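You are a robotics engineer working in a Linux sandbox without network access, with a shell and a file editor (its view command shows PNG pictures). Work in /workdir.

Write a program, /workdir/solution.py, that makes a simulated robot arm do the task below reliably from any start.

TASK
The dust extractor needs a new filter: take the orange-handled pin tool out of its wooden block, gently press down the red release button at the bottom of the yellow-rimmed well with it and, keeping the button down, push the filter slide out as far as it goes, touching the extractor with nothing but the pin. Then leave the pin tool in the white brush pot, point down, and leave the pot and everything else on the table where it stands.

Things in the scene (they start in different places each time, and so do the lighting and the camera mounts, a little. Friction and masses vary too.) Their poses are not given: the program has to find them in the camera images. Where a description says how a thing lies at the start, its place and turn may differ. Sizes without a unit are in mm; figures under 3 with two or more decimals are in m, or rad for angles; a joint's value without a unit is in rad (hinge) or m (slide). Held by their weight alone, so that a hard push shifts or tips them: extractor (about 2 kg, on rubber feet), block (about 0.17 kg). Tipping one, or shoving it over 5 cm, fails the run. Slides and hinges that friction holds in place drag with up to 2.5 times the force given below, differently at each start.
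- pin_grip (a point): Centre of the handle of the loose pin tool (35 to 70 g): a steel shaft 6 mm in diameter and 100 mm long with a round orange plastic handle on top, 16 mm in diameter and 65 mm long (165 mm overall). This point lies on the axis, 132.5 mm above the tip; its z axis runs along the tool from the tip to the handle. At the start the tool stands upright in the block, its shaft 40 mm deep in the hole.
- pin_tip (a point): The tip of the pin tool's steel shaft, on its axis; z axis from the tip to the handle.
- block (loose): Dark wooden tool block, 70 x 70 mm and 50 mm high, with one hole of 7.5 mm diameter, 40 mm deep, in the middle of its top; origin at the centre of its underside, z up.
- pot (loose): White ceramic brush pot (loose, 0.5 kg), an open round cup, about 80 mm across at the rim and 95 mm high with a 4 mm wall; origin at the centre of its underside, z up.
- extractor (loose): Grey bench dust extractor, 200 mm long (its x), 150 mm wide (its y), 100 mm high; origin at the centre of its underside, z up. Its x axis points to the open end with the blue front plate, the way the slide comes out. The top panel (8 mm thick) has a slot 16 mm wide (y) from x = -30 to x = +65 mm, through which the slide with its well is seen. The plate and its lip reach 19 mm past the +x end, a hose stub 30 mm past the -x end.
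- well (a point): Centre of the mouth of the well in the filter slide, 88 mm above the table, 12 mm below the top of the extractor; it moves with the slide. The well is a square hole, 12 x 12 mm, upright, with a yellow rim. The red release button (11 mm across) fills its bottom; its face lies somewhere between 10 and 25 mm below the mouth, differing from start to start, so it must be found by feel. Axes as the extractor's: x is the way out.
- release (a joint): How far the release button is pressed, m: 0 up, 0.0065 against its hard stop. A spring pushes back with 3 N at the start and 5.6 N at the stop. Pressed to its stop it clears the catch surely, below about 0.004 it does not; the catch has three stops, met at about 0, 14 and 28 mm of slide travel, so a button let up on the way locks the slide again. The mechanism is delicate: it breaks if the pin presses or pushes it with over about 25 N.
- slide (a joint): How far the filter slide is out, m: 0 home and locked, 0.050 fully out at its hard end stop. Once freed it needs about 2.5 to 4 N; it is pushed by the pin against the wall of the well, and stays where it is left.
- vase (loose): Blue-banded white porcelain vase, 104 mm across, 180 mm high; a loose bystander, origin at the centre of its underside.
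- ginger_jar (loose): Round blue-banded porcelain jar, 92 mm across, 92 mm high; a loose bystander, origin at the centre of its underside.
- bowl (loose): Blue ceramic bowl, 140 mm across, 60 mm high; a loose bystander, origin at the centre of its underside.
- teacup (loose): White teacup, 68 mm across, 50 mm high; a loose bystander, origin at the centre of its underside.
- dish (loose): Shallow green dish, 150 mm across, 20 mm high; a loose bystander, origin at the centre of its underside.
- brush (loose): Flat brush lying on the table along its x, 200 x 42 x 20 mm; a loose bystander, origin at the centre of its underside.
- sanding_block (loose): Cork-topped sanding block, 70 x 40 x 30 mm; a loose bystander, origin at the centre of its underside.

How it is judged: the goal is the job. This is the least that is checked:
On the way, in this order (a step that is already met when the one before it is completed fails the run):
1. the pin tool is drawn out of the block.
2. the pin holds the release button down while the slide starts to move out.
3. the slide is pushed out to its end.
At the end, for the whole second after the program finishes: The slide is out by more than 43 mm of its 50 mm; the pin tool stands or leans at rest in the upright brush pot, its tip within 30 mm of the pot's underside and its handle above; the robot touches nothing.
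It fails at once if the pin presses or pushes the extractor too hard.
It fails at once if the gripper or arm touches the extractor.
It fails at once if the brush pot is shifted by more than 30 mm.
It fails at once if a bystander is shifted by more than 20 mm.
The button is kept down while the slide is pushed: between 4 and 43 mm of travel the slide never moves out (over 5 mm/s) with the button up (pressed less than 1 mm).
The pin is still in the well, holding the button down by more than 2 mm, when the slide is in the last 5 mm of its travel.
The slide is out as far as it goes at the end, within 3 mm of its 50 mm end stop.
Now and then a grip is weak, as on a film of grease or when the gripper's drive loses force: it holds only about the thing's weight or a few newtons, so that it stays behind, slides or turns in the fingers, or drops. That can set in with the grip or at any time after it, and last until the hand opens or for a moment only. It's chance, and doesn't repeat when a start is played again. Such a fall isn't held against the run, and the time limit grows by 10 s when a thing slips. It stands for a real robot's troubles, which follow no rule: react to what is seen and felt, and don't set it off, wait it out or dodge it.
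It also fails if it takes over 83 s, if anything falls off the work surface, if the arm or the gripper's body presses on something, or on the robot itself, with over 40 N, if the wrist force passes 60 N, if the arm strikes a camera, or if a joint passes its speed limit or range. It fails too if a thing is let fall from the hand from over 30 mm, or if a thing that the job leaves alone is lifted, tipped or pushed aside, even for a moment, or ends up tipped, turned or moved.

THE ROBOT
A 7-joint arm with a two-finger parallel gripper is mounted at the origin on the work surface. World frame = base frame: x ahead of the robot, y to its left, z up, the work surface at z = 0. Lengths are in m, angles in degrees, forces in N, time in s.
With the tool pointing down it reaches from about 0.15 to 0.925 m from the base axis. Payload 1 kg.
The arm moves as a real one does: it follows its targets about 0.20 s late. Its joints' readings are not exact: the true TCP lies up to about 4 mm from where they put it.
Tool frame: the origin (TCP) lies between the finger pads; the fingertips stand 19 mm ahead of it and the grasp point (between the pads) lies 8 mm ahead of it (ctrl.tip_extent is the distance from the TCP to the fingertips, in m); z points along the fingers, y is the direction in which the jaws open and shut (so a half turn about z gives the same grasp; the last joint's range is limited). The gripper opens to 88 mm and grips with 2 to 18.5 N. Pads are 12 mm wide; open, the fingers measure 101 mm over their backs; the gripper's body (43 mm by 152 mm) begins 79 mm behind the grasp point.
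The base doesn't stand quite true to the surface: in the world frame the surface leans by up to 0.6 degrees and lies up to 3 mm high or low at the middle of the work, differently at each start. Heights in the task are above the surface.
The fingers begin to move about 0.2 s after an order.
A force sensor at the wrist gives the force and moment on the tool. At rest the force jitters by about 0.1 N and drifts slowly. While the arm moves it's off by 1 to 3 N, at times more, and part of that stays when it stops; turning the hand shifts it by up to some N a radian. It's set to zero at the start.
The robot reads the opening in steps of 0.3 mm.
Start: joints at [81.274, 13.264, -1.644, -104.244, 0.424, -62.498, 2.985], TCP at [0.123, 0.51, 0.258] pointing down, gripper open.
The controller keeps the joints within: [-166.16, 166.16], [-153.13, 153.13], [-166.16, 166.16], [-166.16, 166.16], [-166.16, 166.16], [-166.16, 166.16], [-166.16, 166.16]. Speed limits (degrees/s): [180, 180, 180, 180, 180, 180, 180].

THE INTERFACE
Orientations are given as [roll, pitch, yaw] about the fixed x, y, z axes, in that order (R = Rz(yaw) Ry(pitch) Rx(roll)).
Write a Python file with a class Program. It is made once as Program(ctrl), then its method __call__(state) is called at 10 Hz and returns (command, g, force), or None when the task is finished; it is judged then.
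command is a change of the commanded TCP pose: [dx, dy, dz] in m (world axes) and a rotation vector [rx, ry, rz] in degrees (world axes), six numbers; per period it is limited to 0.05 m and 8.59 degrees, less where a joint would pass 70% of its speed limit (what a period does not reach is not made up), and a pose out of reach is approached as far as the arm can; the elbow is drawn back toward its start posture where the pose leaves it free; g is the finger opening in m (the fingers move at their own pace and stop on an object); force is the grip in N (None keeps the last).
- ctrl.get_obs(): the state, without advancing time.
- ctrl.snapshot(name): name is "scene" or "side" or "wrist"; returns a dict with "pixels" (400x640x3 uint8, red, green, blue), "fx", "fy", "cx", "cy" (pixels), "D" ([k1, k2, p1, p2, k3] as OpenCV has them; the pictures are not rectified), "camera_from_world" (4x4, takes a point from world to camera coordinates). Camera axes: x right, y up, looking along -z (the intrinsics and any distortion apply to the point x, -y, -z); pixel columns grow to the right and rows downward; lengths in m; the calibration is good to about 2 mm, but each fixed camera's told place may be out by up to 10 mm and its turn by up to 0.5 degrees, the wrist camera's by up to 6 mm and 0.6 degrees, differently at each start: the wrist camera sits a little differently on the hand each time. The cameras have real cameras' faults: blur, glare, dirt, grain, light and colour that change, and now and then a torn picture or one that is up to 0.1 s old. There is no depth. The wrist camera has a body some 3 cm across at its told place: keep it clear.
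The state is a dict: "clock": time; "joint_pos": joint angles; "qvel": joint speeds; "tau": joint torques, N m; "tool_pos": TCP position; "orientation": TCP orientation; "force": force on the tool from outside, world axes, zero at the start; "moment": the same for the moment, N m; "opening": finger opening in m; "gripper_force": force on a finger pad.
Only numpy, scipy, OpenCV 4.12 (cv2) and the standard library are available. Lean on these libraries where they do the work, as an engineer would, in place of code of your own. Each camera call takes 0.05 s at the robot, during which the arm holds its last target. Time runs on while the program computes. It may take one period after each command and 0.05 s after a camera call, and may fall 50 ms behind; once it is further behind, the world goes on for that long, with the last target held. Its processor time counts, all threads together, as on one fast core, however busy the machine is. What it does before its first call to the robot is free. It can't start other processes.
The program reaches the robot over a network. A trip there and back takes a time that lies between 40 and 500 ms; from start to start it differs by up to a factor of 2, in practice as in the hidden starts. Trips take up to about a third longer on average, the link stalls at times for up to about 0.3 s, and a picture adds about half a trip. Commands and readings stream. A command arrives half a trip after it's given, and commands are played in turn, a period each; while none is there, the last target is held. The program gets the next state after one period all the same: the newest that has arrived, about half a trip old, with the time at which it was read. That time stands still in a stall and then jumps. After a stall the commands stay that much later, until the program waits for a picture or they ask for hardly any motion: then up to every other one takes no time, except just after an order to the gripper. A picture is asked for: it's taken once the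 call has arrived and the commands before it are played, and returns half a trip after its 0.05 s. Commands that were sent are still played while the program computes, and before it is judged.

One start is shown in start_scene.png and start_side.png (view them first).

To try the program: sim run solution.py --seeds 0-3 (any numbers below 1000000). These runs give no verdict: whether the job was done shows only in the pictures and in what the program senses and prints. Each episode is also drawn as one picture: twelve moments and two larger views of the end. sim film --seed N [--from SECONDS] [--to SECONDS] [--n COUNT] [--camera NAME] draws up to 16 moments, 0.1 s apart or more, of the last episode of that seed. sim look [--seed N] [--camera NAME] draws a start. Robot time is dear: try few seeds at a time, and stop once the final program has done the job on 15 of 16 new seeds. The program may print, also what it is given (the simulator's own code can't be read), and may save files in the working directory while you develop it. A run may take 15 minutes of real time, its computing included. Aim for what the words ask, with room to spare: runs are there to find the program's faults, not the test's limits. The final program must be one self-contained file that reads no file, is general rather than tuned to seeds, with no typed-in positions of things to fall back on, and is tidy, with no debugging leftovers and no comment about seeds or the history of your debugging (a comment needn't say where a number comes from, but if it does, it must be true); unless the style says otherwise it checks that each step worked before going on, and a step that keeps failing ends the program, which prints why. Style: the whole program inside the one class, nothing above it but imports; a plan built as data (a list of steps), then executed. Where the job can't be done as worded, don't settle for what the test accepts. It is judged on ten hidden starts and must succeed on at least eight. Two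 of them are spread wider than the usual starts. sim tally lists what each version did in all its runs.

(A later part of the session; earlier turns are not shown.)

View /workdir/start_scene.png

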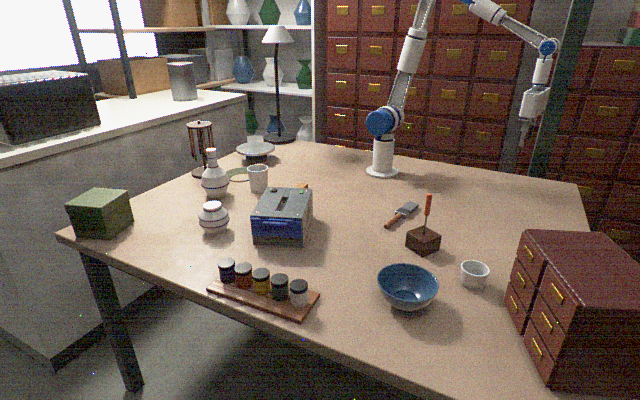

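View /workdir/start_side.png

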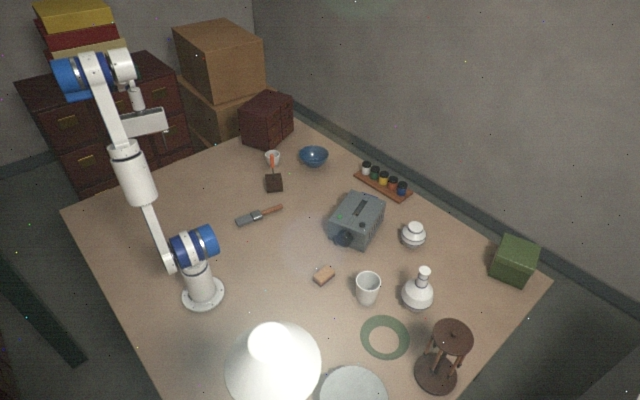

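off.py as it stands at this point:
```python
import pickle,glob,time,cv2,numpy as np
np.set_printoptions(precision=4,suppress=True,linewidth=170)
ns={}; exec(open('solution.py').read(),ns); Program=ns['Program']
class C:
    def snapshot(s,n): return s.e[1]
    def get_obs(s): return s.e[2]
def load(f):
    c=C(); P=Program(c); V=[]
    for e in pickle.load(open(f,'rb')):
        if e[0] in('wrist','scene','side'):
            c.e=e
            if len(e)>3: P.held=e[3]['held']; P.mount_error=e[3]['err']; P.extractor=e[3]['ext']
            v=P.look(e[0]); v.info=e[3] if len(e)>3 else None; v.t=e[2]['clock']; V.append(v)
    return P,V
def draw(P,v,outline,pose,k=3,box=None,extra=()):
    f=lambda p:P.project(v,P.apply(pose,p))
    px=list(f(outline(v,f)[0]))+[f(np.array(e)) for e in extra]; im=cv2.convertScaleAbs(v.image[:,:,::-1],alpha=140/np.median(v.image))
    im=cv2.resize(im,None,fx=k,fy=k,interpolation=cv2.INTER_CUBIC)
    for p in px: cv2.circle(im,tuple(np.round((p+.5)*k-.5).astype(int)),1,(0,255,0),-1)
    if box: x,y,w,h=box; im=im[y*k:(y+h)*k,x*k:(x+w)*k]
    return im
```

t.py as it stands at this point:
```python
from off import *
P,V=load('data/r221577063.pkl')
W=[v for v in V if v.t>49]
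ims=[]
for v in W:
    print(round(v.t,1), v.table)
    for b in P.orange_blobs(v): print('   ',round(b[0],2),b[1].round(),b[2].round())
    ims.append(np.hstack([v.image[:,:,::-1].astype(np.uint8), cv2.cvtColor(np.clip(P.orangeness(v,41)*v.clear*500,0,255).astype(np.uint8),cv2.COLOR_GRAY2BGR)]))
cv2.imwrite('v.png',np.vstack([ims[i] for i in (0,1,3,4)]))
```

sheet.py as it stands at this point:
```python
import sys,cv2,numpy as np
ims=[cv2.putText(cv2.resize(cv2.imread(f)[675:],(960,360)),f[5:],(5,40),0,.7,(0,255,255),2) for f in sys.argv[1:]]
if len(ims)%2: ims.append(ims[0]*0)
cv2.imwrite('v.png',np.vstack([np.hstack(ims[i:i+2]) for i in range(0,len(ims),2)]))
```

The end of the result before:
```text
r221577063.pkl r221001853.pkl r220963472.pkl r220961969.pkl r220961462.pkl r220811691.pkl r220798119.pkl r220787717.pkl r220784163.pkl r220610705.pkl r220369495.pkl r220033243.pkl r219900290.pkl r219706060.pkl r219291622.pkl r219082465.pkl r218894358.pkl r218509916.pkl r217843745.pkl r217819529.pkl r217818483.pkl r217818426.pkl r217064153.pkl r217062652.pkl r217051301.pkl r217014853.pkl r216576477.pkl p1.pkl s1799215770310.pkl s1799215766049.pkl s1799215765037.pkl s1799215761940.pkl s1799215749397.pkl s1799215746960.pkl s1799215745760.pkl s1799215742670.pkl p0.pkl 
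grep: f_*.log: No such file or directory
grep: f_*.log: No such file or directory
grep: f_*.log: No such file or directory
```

```bash
cd /workdir && cat > t.py <<'E'
from off import *
for f in sorted(glob.glob('data/r*.pkl')):
    try: P,V=load(f)
    except Exception as e: print(f,'skip'); continue
    if V[-1].info is None: continue
    last=None
    for i,v in enumerate(V[:-1]):
        if v.hand is None: continue
        if v.info['held'] is not None: last=v.hand@v.info['held']; continue
        w=V[i+1]
        if last is None or w.info['held'] is not None or abs(np.linalg.norm(v.hand[:3,3]-w.hand[:3,3])-0.09)>0.006: continue
        P.held=None; P.mount_error=v.info['err']; P.left_at=last[:3,3]; P.pot=None; P.pot_guess=None
        P.views=[u for u in V[:i] if u.hand is not None and u.hand[2,3]>0.2]
        P.pot_place()
        shares=[]; fit=P.fit
        def F(*a,**k):
            r=fit(*a,**k); shares.append(round(r[1],2)); return r
        P.fit=F
        t=time.process_time(); a=P.spot_pin_in_pot([v,w]); t1=time.process_time(); b=P.triangulate_pin([v,w]); t2=time.process_time()
        P.fit=fit
        s=lambda p: None if p is None else (p[:3,3].round(3),p[:3,2].round(2),P.in_pot(p))
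        print(f[5:15],round(v.t),'pot',s(a),'tri',s(b),[float(x) for x in shares],round(t1-t,2),round(t2-t1,2))
E
python3 t.py | sed 's/array//g;s/np\.//g'
```

```text
r217818426 47 pot (([0.495, 0.287, 0.131]), ([0.06, 0.36, 0.93]), True_) tri (([0.495, 0.287, 0.131]), ([0.06, 0.36, 0.93]), True_) [1.0, 1.0] 0.12 0.2
r217818483 48 pot (([ 0.56 , -0.289,  0.129]), ([-0.1 , -0.36,  0.93]), True_) tri (([ 0.56 , -0.289,  0.129]), ([-0.1 , -0.36,  0.93]), True_) [0.97, 0.98] 0.1 0.16
r217819529 48 pot (([ 0.404, -0.236,  0.122]), ([-0.03, -0.38,  0.93]), True_) tri (([ 0.404, -0.236,  0.122]), ([-0.03, -0.38,  0.93]), True_) [1.0, 1.0] 0.13 0.18
r217843745 50 pot (([0.442, 0.235, 0.126]), ([-0.17, -0.33,  0.93]), True_) tri (([0.442, 0.235, 0.126]), ([-0.17, -0.33,  0.93]), True_) [1.0, 1.0] 0.11 0.18
r218509916 24 pot None tri (([ 0.608, -0.094,  0.008]), ([0.32, 0.95, 0.03]), False_) [0.16, 1.0] 0.11 0.21
r218894358 36 pot None tri (([ 0.284, -0.117,  0.004]), ([-0.89, -0.46, -0.05]), False_) [0.31, 1.0] 0.09 0.16
r218894358 46 pot None tri (([ 0.286, -0.115,  0.01 ]), ([-0.9 , -0.45, -0.  ]), False_) [0.0, 1.0] 0.06 0.18
r218894358 57 pot None tri (([ 0.286, -0.115,  0.011]), ([-0.9 , -0.44,  0.  ]), False_) [0.0, 1.0] 0.04 0.18
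r218894358 68 pot None tri (([ 0.286, -0.115,  0.011]), ([-0.9 , -0.44,  0.  ]), False_) [0.0, 1.0] 0.04 0.19
r219082465 56 pot (([ 0.504, -0.338,  0.129]), ([ 0.08, -0.37,  0.93]), True_) tri (([ 0.504, -0.338,  0.129]), ([ 0.08, -0.37,  0.93]), True_) [1.0, 1.0] 0.1 0.17
r219291622 25 pot None tri None [0.16, 1.0, 1.0, 1.0, 1.0] 0.1 0.43
r219291622 28 pot None tri (([ 0.557, -0.109,  0.007]), ([0.04, 1.  , 0.03]), False_) [0.0, 1.0] 0.05 0.22
r219291622 33 pot None tri (([ 0.555, -0.109,  0.009]), ([0.03, 1.  , 0.02]), False_) [0.0, 0.98] 0.04 0.19
r219291622 56 pot (([0.523, 0.452, 0.128]), ([-0.19,  0.32,  0.93]), True_) tri (([0.523, 0.452, 0.128]), ([-0.19,  0.32,  0.93]), True_) [1.0, 1.0] 0.1 0.26
r219706060 58 pot (([ 0.392, -0.291,  0.127]), ([ 0.1 , -0.36,  0.93]), True_) tri (([ 0.392, -0.291,  0.127]), ([ 0.11, -0.36,  0.93]), True_) [1.0, 0.99] 0.09 0.16
r219900290 57 pot (([ 0.403, -0.44 ,  0.124]), ([-0.19, -0.33,  0.93]), True_) tri (([ 0.403, -0.44 ,  0.124]), ([-0.18, -0.33,  0.93]), True_) [1.0, 1.0] 0.09 0.19
r220033243 41 pot None tri None [0.5] 0.12 0.15
r220610705 53 pot (([ 0.497, -0.24 ,  0.128]), ([-0.36,  0.12,  0.92]), True_) tri (([ 0.497, -0.24 ,  0.128]), ([-0.36,  0.12,  0.92]), True_) [1.0, 1.0] 0.11 0.17
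r220784163 49 pot (([ 0.457, -0.258,  0.127]), ([-0.33,  0.19,  0.92]), True_) tri (([ 0.457, -0.258,  0.127]), ([-0.33,  0.19,  0.92]), True_) [1.0, 1.0] 0.09 0.25
r220787717 52 pot (([0.493, 0.231, 0.129]), ([-0.35, -0.16,  0.92]), True_) tri (([0.493, 0.231, 0.129]), ([-0.35, -0.16,  0.92]), True_) [1.0, 1.0] 0.13 0.22
r220798119 48 pot (([ 0.532, -0.308,  0.126]), ([-0.29,  0.23,  0.93]), True_) tri (([ 0.532, -0.308,  0.126]), ([-0.3 ,  0.23,  0.93]), True_) [1.0, 1.0] 0.11 0.24
r220811691 49 pot (([ 0.496, -0.367,  0.129]), ([-0.31,  0.24,  0.92]), True_) tri (([ 0.496, -0.367,  0.13 ]), ([-0.31,  0.24,  0.92]), True_) [1.0, 0.54, 1.0] 0.1 0.25
r220961462 48 pot (([ 0.415, -0.291,  0.129]), ([-0.34,  0.18,  0.92]), True_) tri (([ 0.415, -0.291,  0.129]), ([-0.34,  0.18,  0.92]), True_) [1.0, 1.0] 0.1 0.2
r220961969 49 pot (([ 0.315, -0.238,  0.124]), ([-0.29,  0.24,  0.92]), True_) tri (([ 0.315, -0.238,  0.124]), ([-0.3 ,  0.24,  0.92]), True_) [1.0, 1.0] 0.09 0.14
r220963472 48 pot (([ 0.373, -0.402,  0.132]), ([-0.28,  0.25,  0.93]), True_) tri (([ 0.373, -0.402,  0.132]), ([-0.28,  0.25,  0.93]), True_) [1.0, 1.0] 0.08 0.2
r221001853 52 pot (([ 0.502, -0.323,  0.126]), ([-0.33,  0.18,  0.93]), True_) tri (([ 0.502, -0.323,  0.126]), ([-0.33,  0.18,  0.93]), True_) [1.0, 0.54, 1.0] 0.1 0.31
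r221577063 51 pot (([ 0.375, -0.309,  0.127]), ([-0.31,  0.22,  0.93]), True_) tri (([ 0.375, -0.309,  0.127]), ([-0.31,  0.22,  0.93]), True_) [1.0, 1.0] 0.09 0.2
r221577063 58 pot (([ 0.376, -0.315,  0.131]), ([-0.26,  0.  ,  0.96]), True_) tri None [1.0, 0.79, 0.75, 0.71, 0.7, 0.6] 0.09 0.48
r221577063 67 pot (([ 0.375, -0.31 ,  0.126]), ([-0.31,  0.23,  0.92]), True_) tri (([ 0.375, -0.31 ,  0.127]), ([-0.31,  0.23,  0.92]), True_) [1.0, 1.0] 0.11 0.17
```

```bash
cd /workdir && awk 'length>120' solution.py; sim run solution.py --seeds 104-107 > o.log 2>&1; grep -vE "^\s*[0-9.]+ s  [a-z_]+$" o.log | cut -c1-200; cp o.log final_a.log; python3 sheet.py $(grep -o "pics/film.*png" o.log)
```

View /workdir/v.png

```text
seed 104: ran (50.68 s, 0.21 s of it while the program computed)
  peaks (forces smoothed over 0.04 s; joint_speed as a share of its limit): {'wrist_N': 13.49, 'joint_speed': 0.58}
  printed:
    Finished: the slide is out and the pin is in the pot.
seed 105: ran (55.26 s, 0.24 s of it while the program computed)
  peaks (forces smoothed over 0.04 s; joint_speed as a share of its limit): {'wrist_N': 13.96, 'joint_speed': 0.69}
  printed:
    Finished: the slide is out and the pin is in the pot.
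seed 106: ran (52.58 s, 0.24 s of it while the program computed)
  peaks (forces smoothed over 0.04 s; joint_speed as a share of its limit): {'wrist_N': 13.32, 'joint_speed': 0.61}
  printed:
    Finished: the slide is out and the pin is in the pot.
seed 107: ran (53.88 s, 0.22 s of it while the program computed)
  peaks (forces smoothed over 0.04 s; joint_speed as a share of its limit): {'wrist_N': 15.4, 'joint_speed': 0.59}
  printed:
    Finished: the slide is out and the pin is in the pot.
seed 104 drawn, picture: /workdir/pics/film_48_104.png
seed 105 drawn, picture: /workdir/pics/film_48_105.png
seed 106 drawn, picture: /workdir/pics/film_48_106.png
seed 107 drawn, picture: /workdir/pics/film_48_107.png
4 run
```

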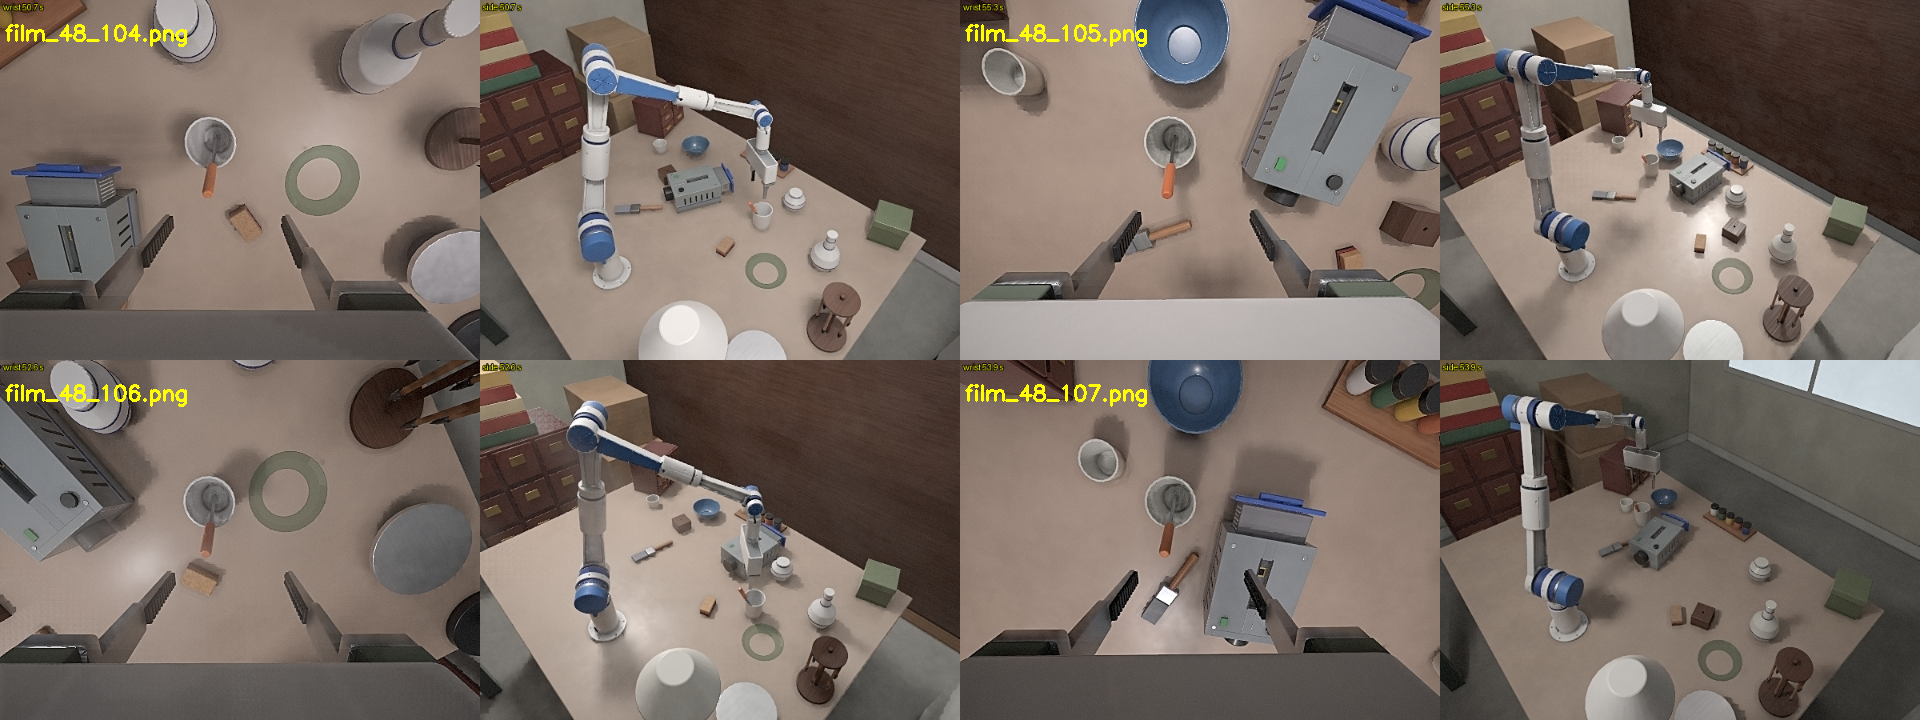

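```bash
cd /workdir && sim run solution.py --seeds 108-113 > o.log 2>&1; grep -vE "^\s*[0-9.]+ s  [a-z_]+$" o.log | cut -c1-200; cp o.log final_b.log; python3 sheet.py $(grep -o "pics/film.*png" o.log)
```

View /workdir/v.png

```text
seed 108: ran (53.66 s, 0.27 s of it while the program computed)
  peaks (forces smoothed over 0.04 s; joint_speed as a share of its limit): {'wrist_N': 13.78, 'joint_speed': 0.68}
  printed:
    Finished: the slide is out and the pin is in the pot.
seed 109: ran (54.88 s, 0.32 s of it while the program computed)
  peaks (forces smoothed over 0.04 s; joint_speed as a share of its limit): {'wrist_N': 13.96, 'joint_speed': 0.44}
  printed:
    Finished: the slide is out and the pin is in the pot.
seed 110: ran (62.69 s, 0.36 s of it while the program computed)
  peaks (forces smoothed over 0.04 s; joint_speed as a share of its limit): {'wrist_N': 14.35, 'joint_speed': 0.55}
  printed:
     14.4 s    the handle is not between the fingers; remedy: search
    Finished: the slide is out and the pin is in the pot.
seed 111: ran (52.12 s, 0.24 s of it while the program computed)
  peaks (forces smoothed over 0.04 s; joint_speed as a share of its limit): {'wrist_N': 13.84, 'joint_speed': 0.62}
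  printed:
    Finished: the slide is out and the pin is in the pot.
seed 112: ran (51.66 s, 0.37 s of it while the program computed)
  peaks (forces smoothed over 0.04 s; joint_speed as a share of its limit): {'wrist_N': 14.04, 'joint_speed': 0.51}
  printed:
    Finished: the slide is out and the pin is in the pot.
seed 113: ran (57.22 s, 0.17 s of it while the program computed)
  peaks (forces smoothed over 0.04 s; joint_speed as a share of its limit): {'wrist_N': 14.85, 'joint_speed': 0.69}
  printed:
    Finished: the slide is out and the pin is in the pot.
seed 108 drawn, picture: /workdir/pics/film_54_108.png
seed 109 drawn, picture: /workdir/pics/film_54_109.png
seed 110 drawn, picture: /workdir/pics/film_54_110.png
seed 111 drawn, picture: /workdir/pics/film_54_111.png
seed 112 drawn, picture: /workdir/pics/film_54_112.png
seed 113 drawn, picture: /workdir/pics/film_54_113.png
6 run
```

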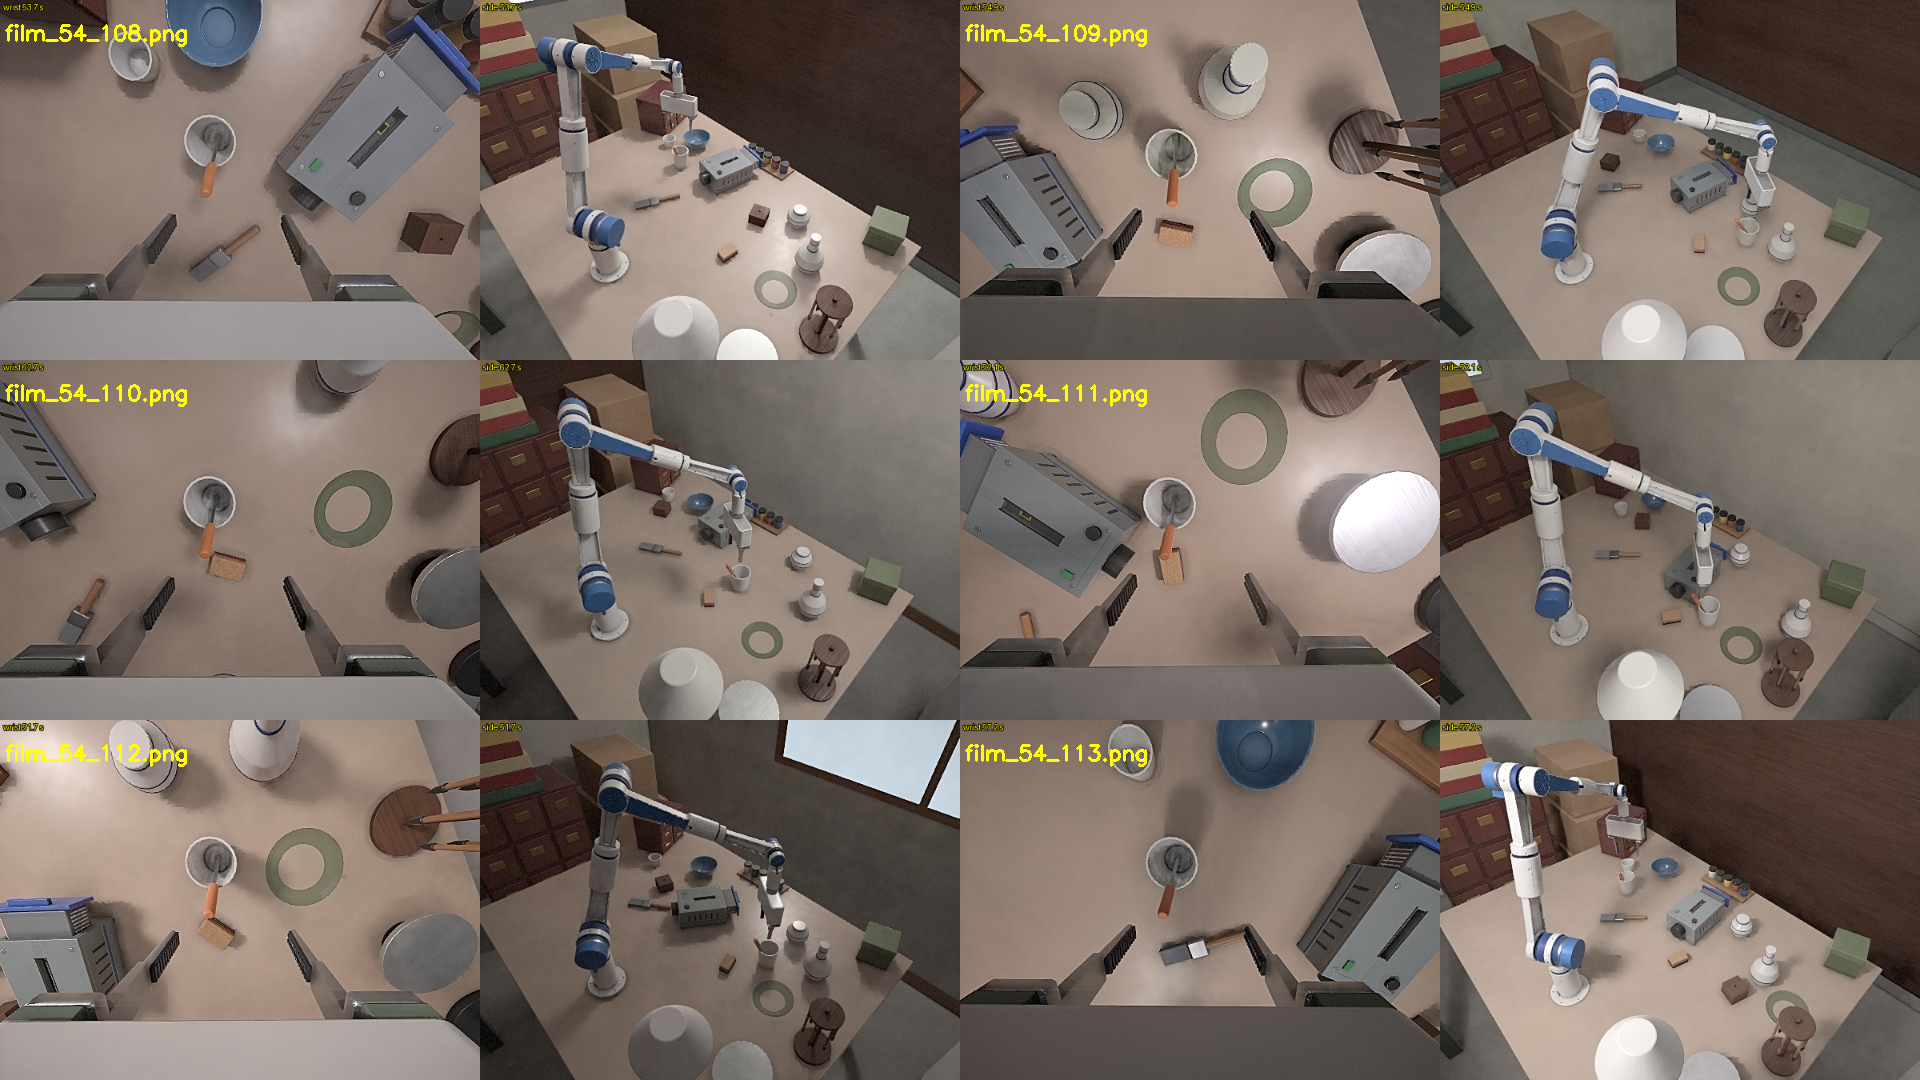

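```bash
cd /workdir && grep -A26 "seed 110: ran" o.log; sim film --seed 110 --from 11 --to 26 --n 16 --camera wrist; sim tally | tail -2
```

```text
seed 110: ran (62.69 s, 0.36 s of it while the program computed)
  peaks (forces smoothed over 0.04 s; joint_speed as a share of its limit): {'wrist_N': 14.35, 'joint_speed': 0.55}
  printed:
      0.0 s  survey
      3.5 s  measure_extractor
      9.9 s  choose_pin
     10.0 s  approach_pin
     12.8 s  grip_pin
     14.4 s    the handle is not between the fingers; remedy: search
     14.4 s  back_off
     15.6 s  search_pin
     18.6 s  approach_pin
     20.5 s  grip_pin
     23.0 s  draw_pin
     25.9 s  aim
     30.1 s  find_button
     35.4 s  press
     37.9 s  push
     44.9 s  withdraw
     47.7 s  find_pot
     50.5 s  lower_pin
     56.5 s  let_go
     58.3 s  inspect
    Finished: the slide is out and the pin is in the pot.
seed 111: ran (52.12 s, 0.24 s of it while the program computed)
  peaks (forces smoothed over 0.04 s; joint_speed as a share of its limit): {'wrist_N': 13.84, 'joint_speed': 0.62}
  printed:
picture: /workdir/pics/part_5_110.png
version 20, solution.py: 4 runs, on seeds 100-103; peak wrist force 27 N, highest fall 1 mm, largest shift of a thing to be left alone 0 mm
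version 21, solution.py as it stands: 10 runs, on seeds 104-113; peak wrist force 15 N, highest fall 1 mm, largest shift of a thing to be left alone 0 mm
```

View /workdir/pics/part_5_110.png

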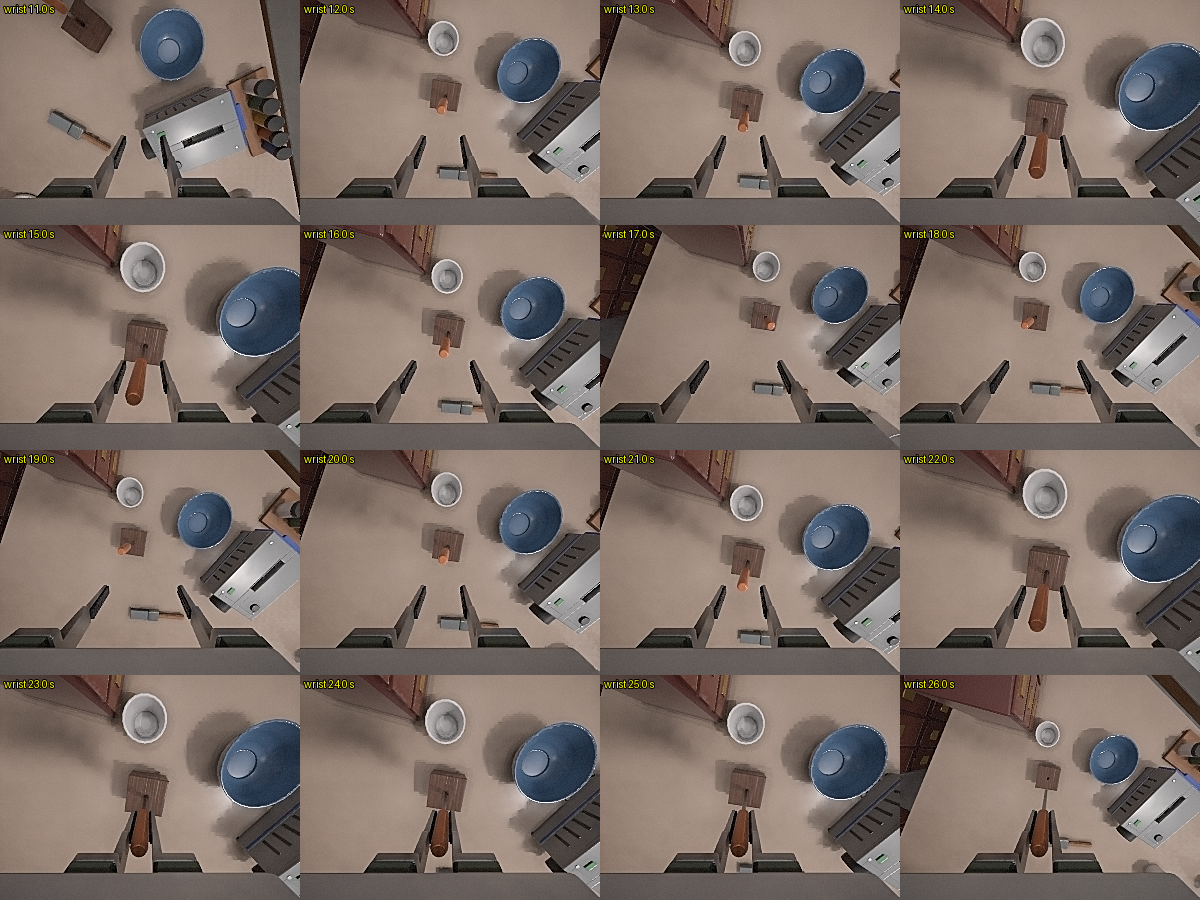

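```bash
cd /workdir && sim run solution.py --seeds 114-119 > o.log 2>&1; grep -vE "^\s*[0-9.]+ s  [a-z_]+$" o.log | cut -c1-200; cp o.log final_c.log; python3 sheet.py $(grep -o "pics/film.*png" o.log); sim tally | tail -2
```

View /workdir/v.png

```text
seed 114: ran (55.01 s, 0.54 s of it while the program computed)
  peaks (forces smoothed over 0.04 s; joint_speed as a share of its limit): {'wrist_N': 14.6, 'joint_speed': 0.69}
  printed:
    Finished: the slide is out and the pin is in the pot.
seed 115: ran (56.57 s, 0.2 s of it while the program computed)
  peaks (forces smoothed over 0.04 s; joint_speed as a share of its limit): {'wrist_N': 13.84, 'joint_speed': 0.65}
  printed:
    Finished: the slide is out and the pin is in the pot.
seed 116: ran (52.38 s, 0.33 s of it while the program computed)
  peaks (forces smoothed over 0.04 s; joint_speed as a share of its limit): {'wrist_N': 13.95, 'joint_speed': 0.55}
  printed:
    Finished: the slide is out and the pin is in the pot.
seed 117: ran (65.66 s, 0.42 s of it while the program computed)
  peaks (forces smoothed over 0.04 s; joint_speed as a share of its limit): {'wrist_N': 13.72, 'joint_speed': 0.69}
  printed:
     11.6 s    the extractor's outline does not fit the pictures; remedy: survey
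    Finished: the slide is out and the pin is in the pot.
seed 118: ran (55.81 s, 0.55 s of it while the program computed)
  peaks (forces smoothed over 0.04 s; joint_speed as a share of its limit): {'wrist_N': 13.62, 'joint_speed': 0.44}
  printed:
    Finished: the slide is out and the pin is in the pot.
seed 119: ran (55.4 s, 0.47 s of it while the program computed)
  peaks (forces smoothed over 0.04 s; joint_speed as a share of its limit): {'wrist_N': 13.18, 'joint_speed': 0.47}
  printed:
     16.9 s    the grip is weak; remedy: grip anew
    Finished: the slide is out and the pin is in the pot.
seed 114 drawn, picture: /workdir/pics/film_60_114.png
seed 115 drawn, picture: /workdir/pics/film_60_115.png
seed 116 drawn, picture: /workdir/pics/film_60_116.png
seed 117 drawn, picture: /workdir/pics/film_60_117.png
seed 118 drawn, picture: /workdir/pics/film_60_118.png
seed 119 drawn, picture: /workdir/pics/film_60_119.png
6 run
version 20, solution.py: 4 runs, on seeds 100-103; peak wrist force 27 N, highest fall 1 mm, largest shift of a thing to be left alone 0 mm
version 21, solution.py as it stands: 16 runs, on seeds 104-119; peak wrist force 15 N, highest fall 1 mm, largest shift of a thing to be left alone 0 mm
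```

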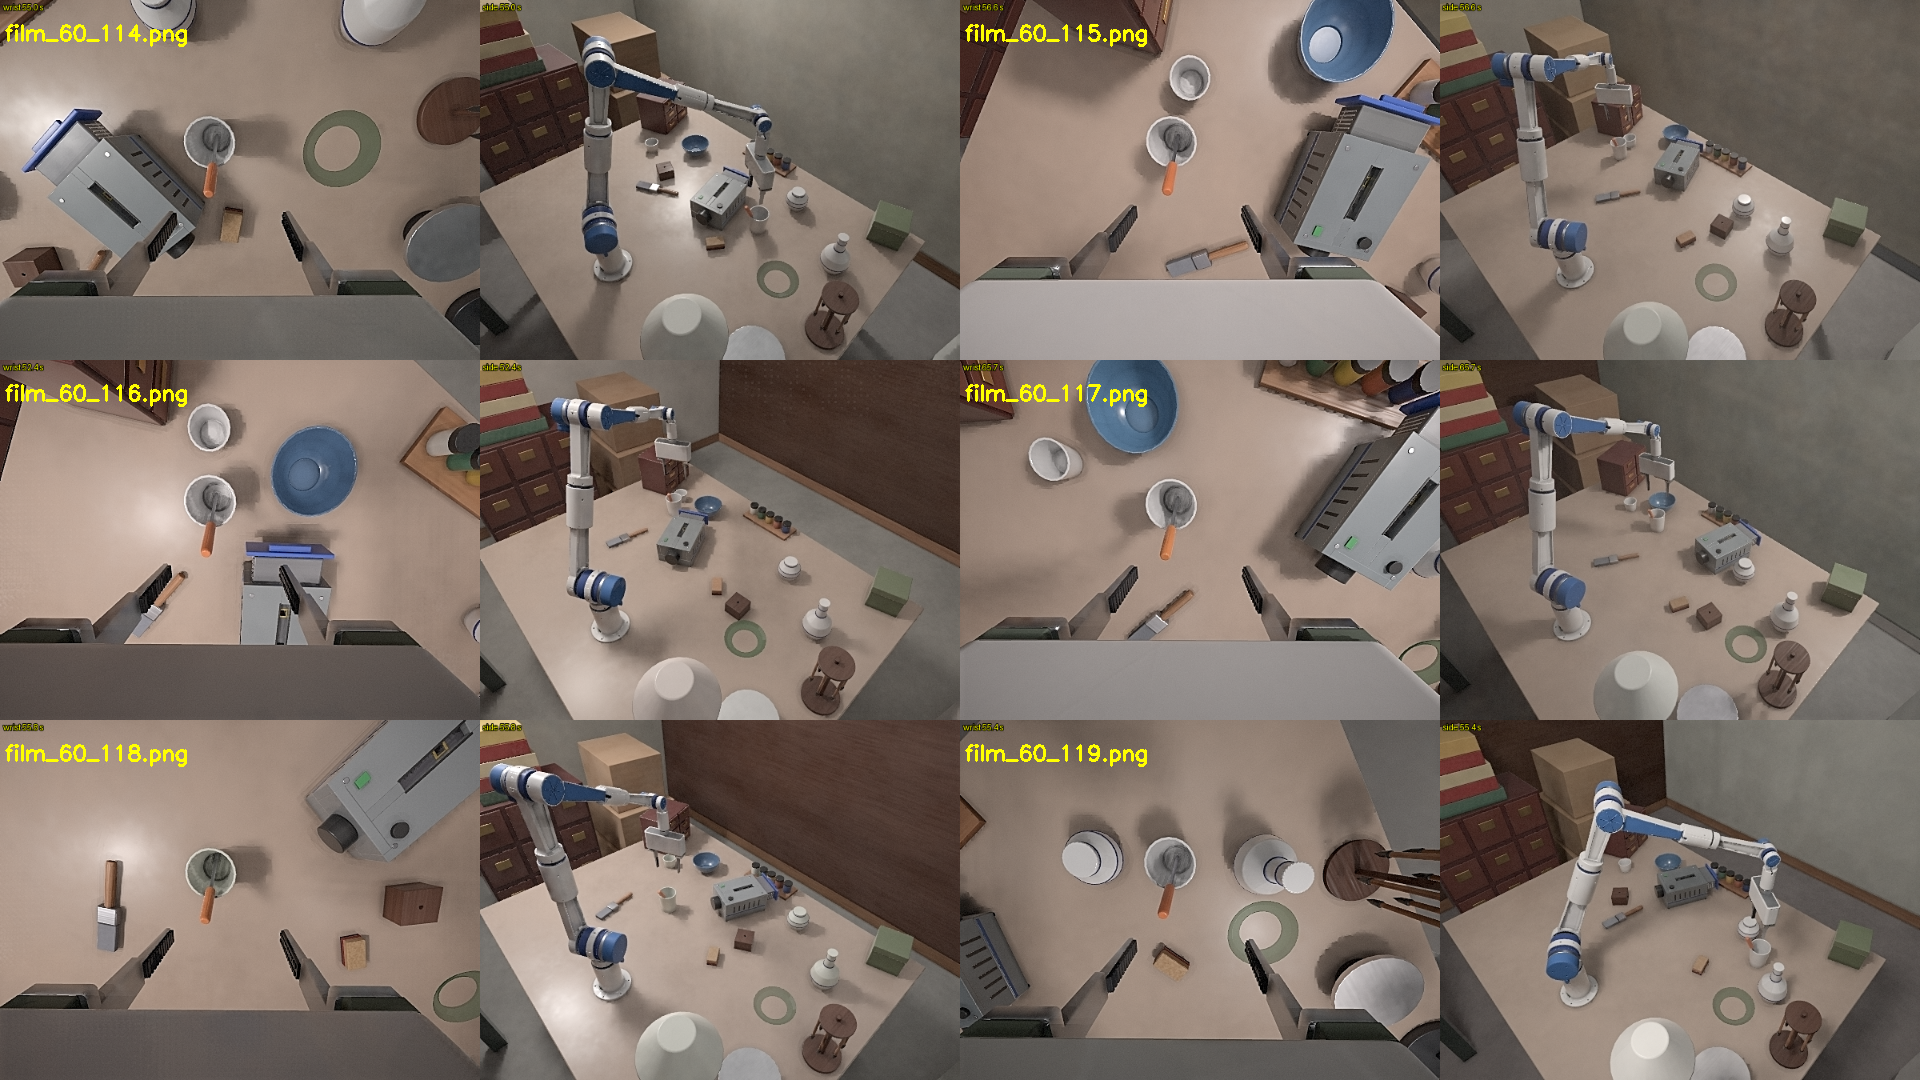

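```bash
cd /workdir && python3 - <<'E'
import ast
t=ast.parse(open('solution.py').read()); print([type(n).__name__ for n in t.body])
E
grep -niE "seed|debug|open\(|pickle|todo" solution.py; sim tally | tail -1; cat final_?.log | grep -c Finished; cat final_?.log | grep -o "ran ([0-9.]*" | sort | sed -n '1p;$p'
```

```text
['ImportFrom', 'ImportFrom', 'ImportFrom', 'Import', 'Import', 'ImportFrom', 'ImportFrom', 'ImportFrom', 'ClassDef']
version 21, solution.py as it stands: 16 runs, on seeds 104-119; peak wrist force 15 N, highest fall 1 mm, largest shift of a thing to be left alone 0 mm
16
ran (50.68
ran (65.66
```

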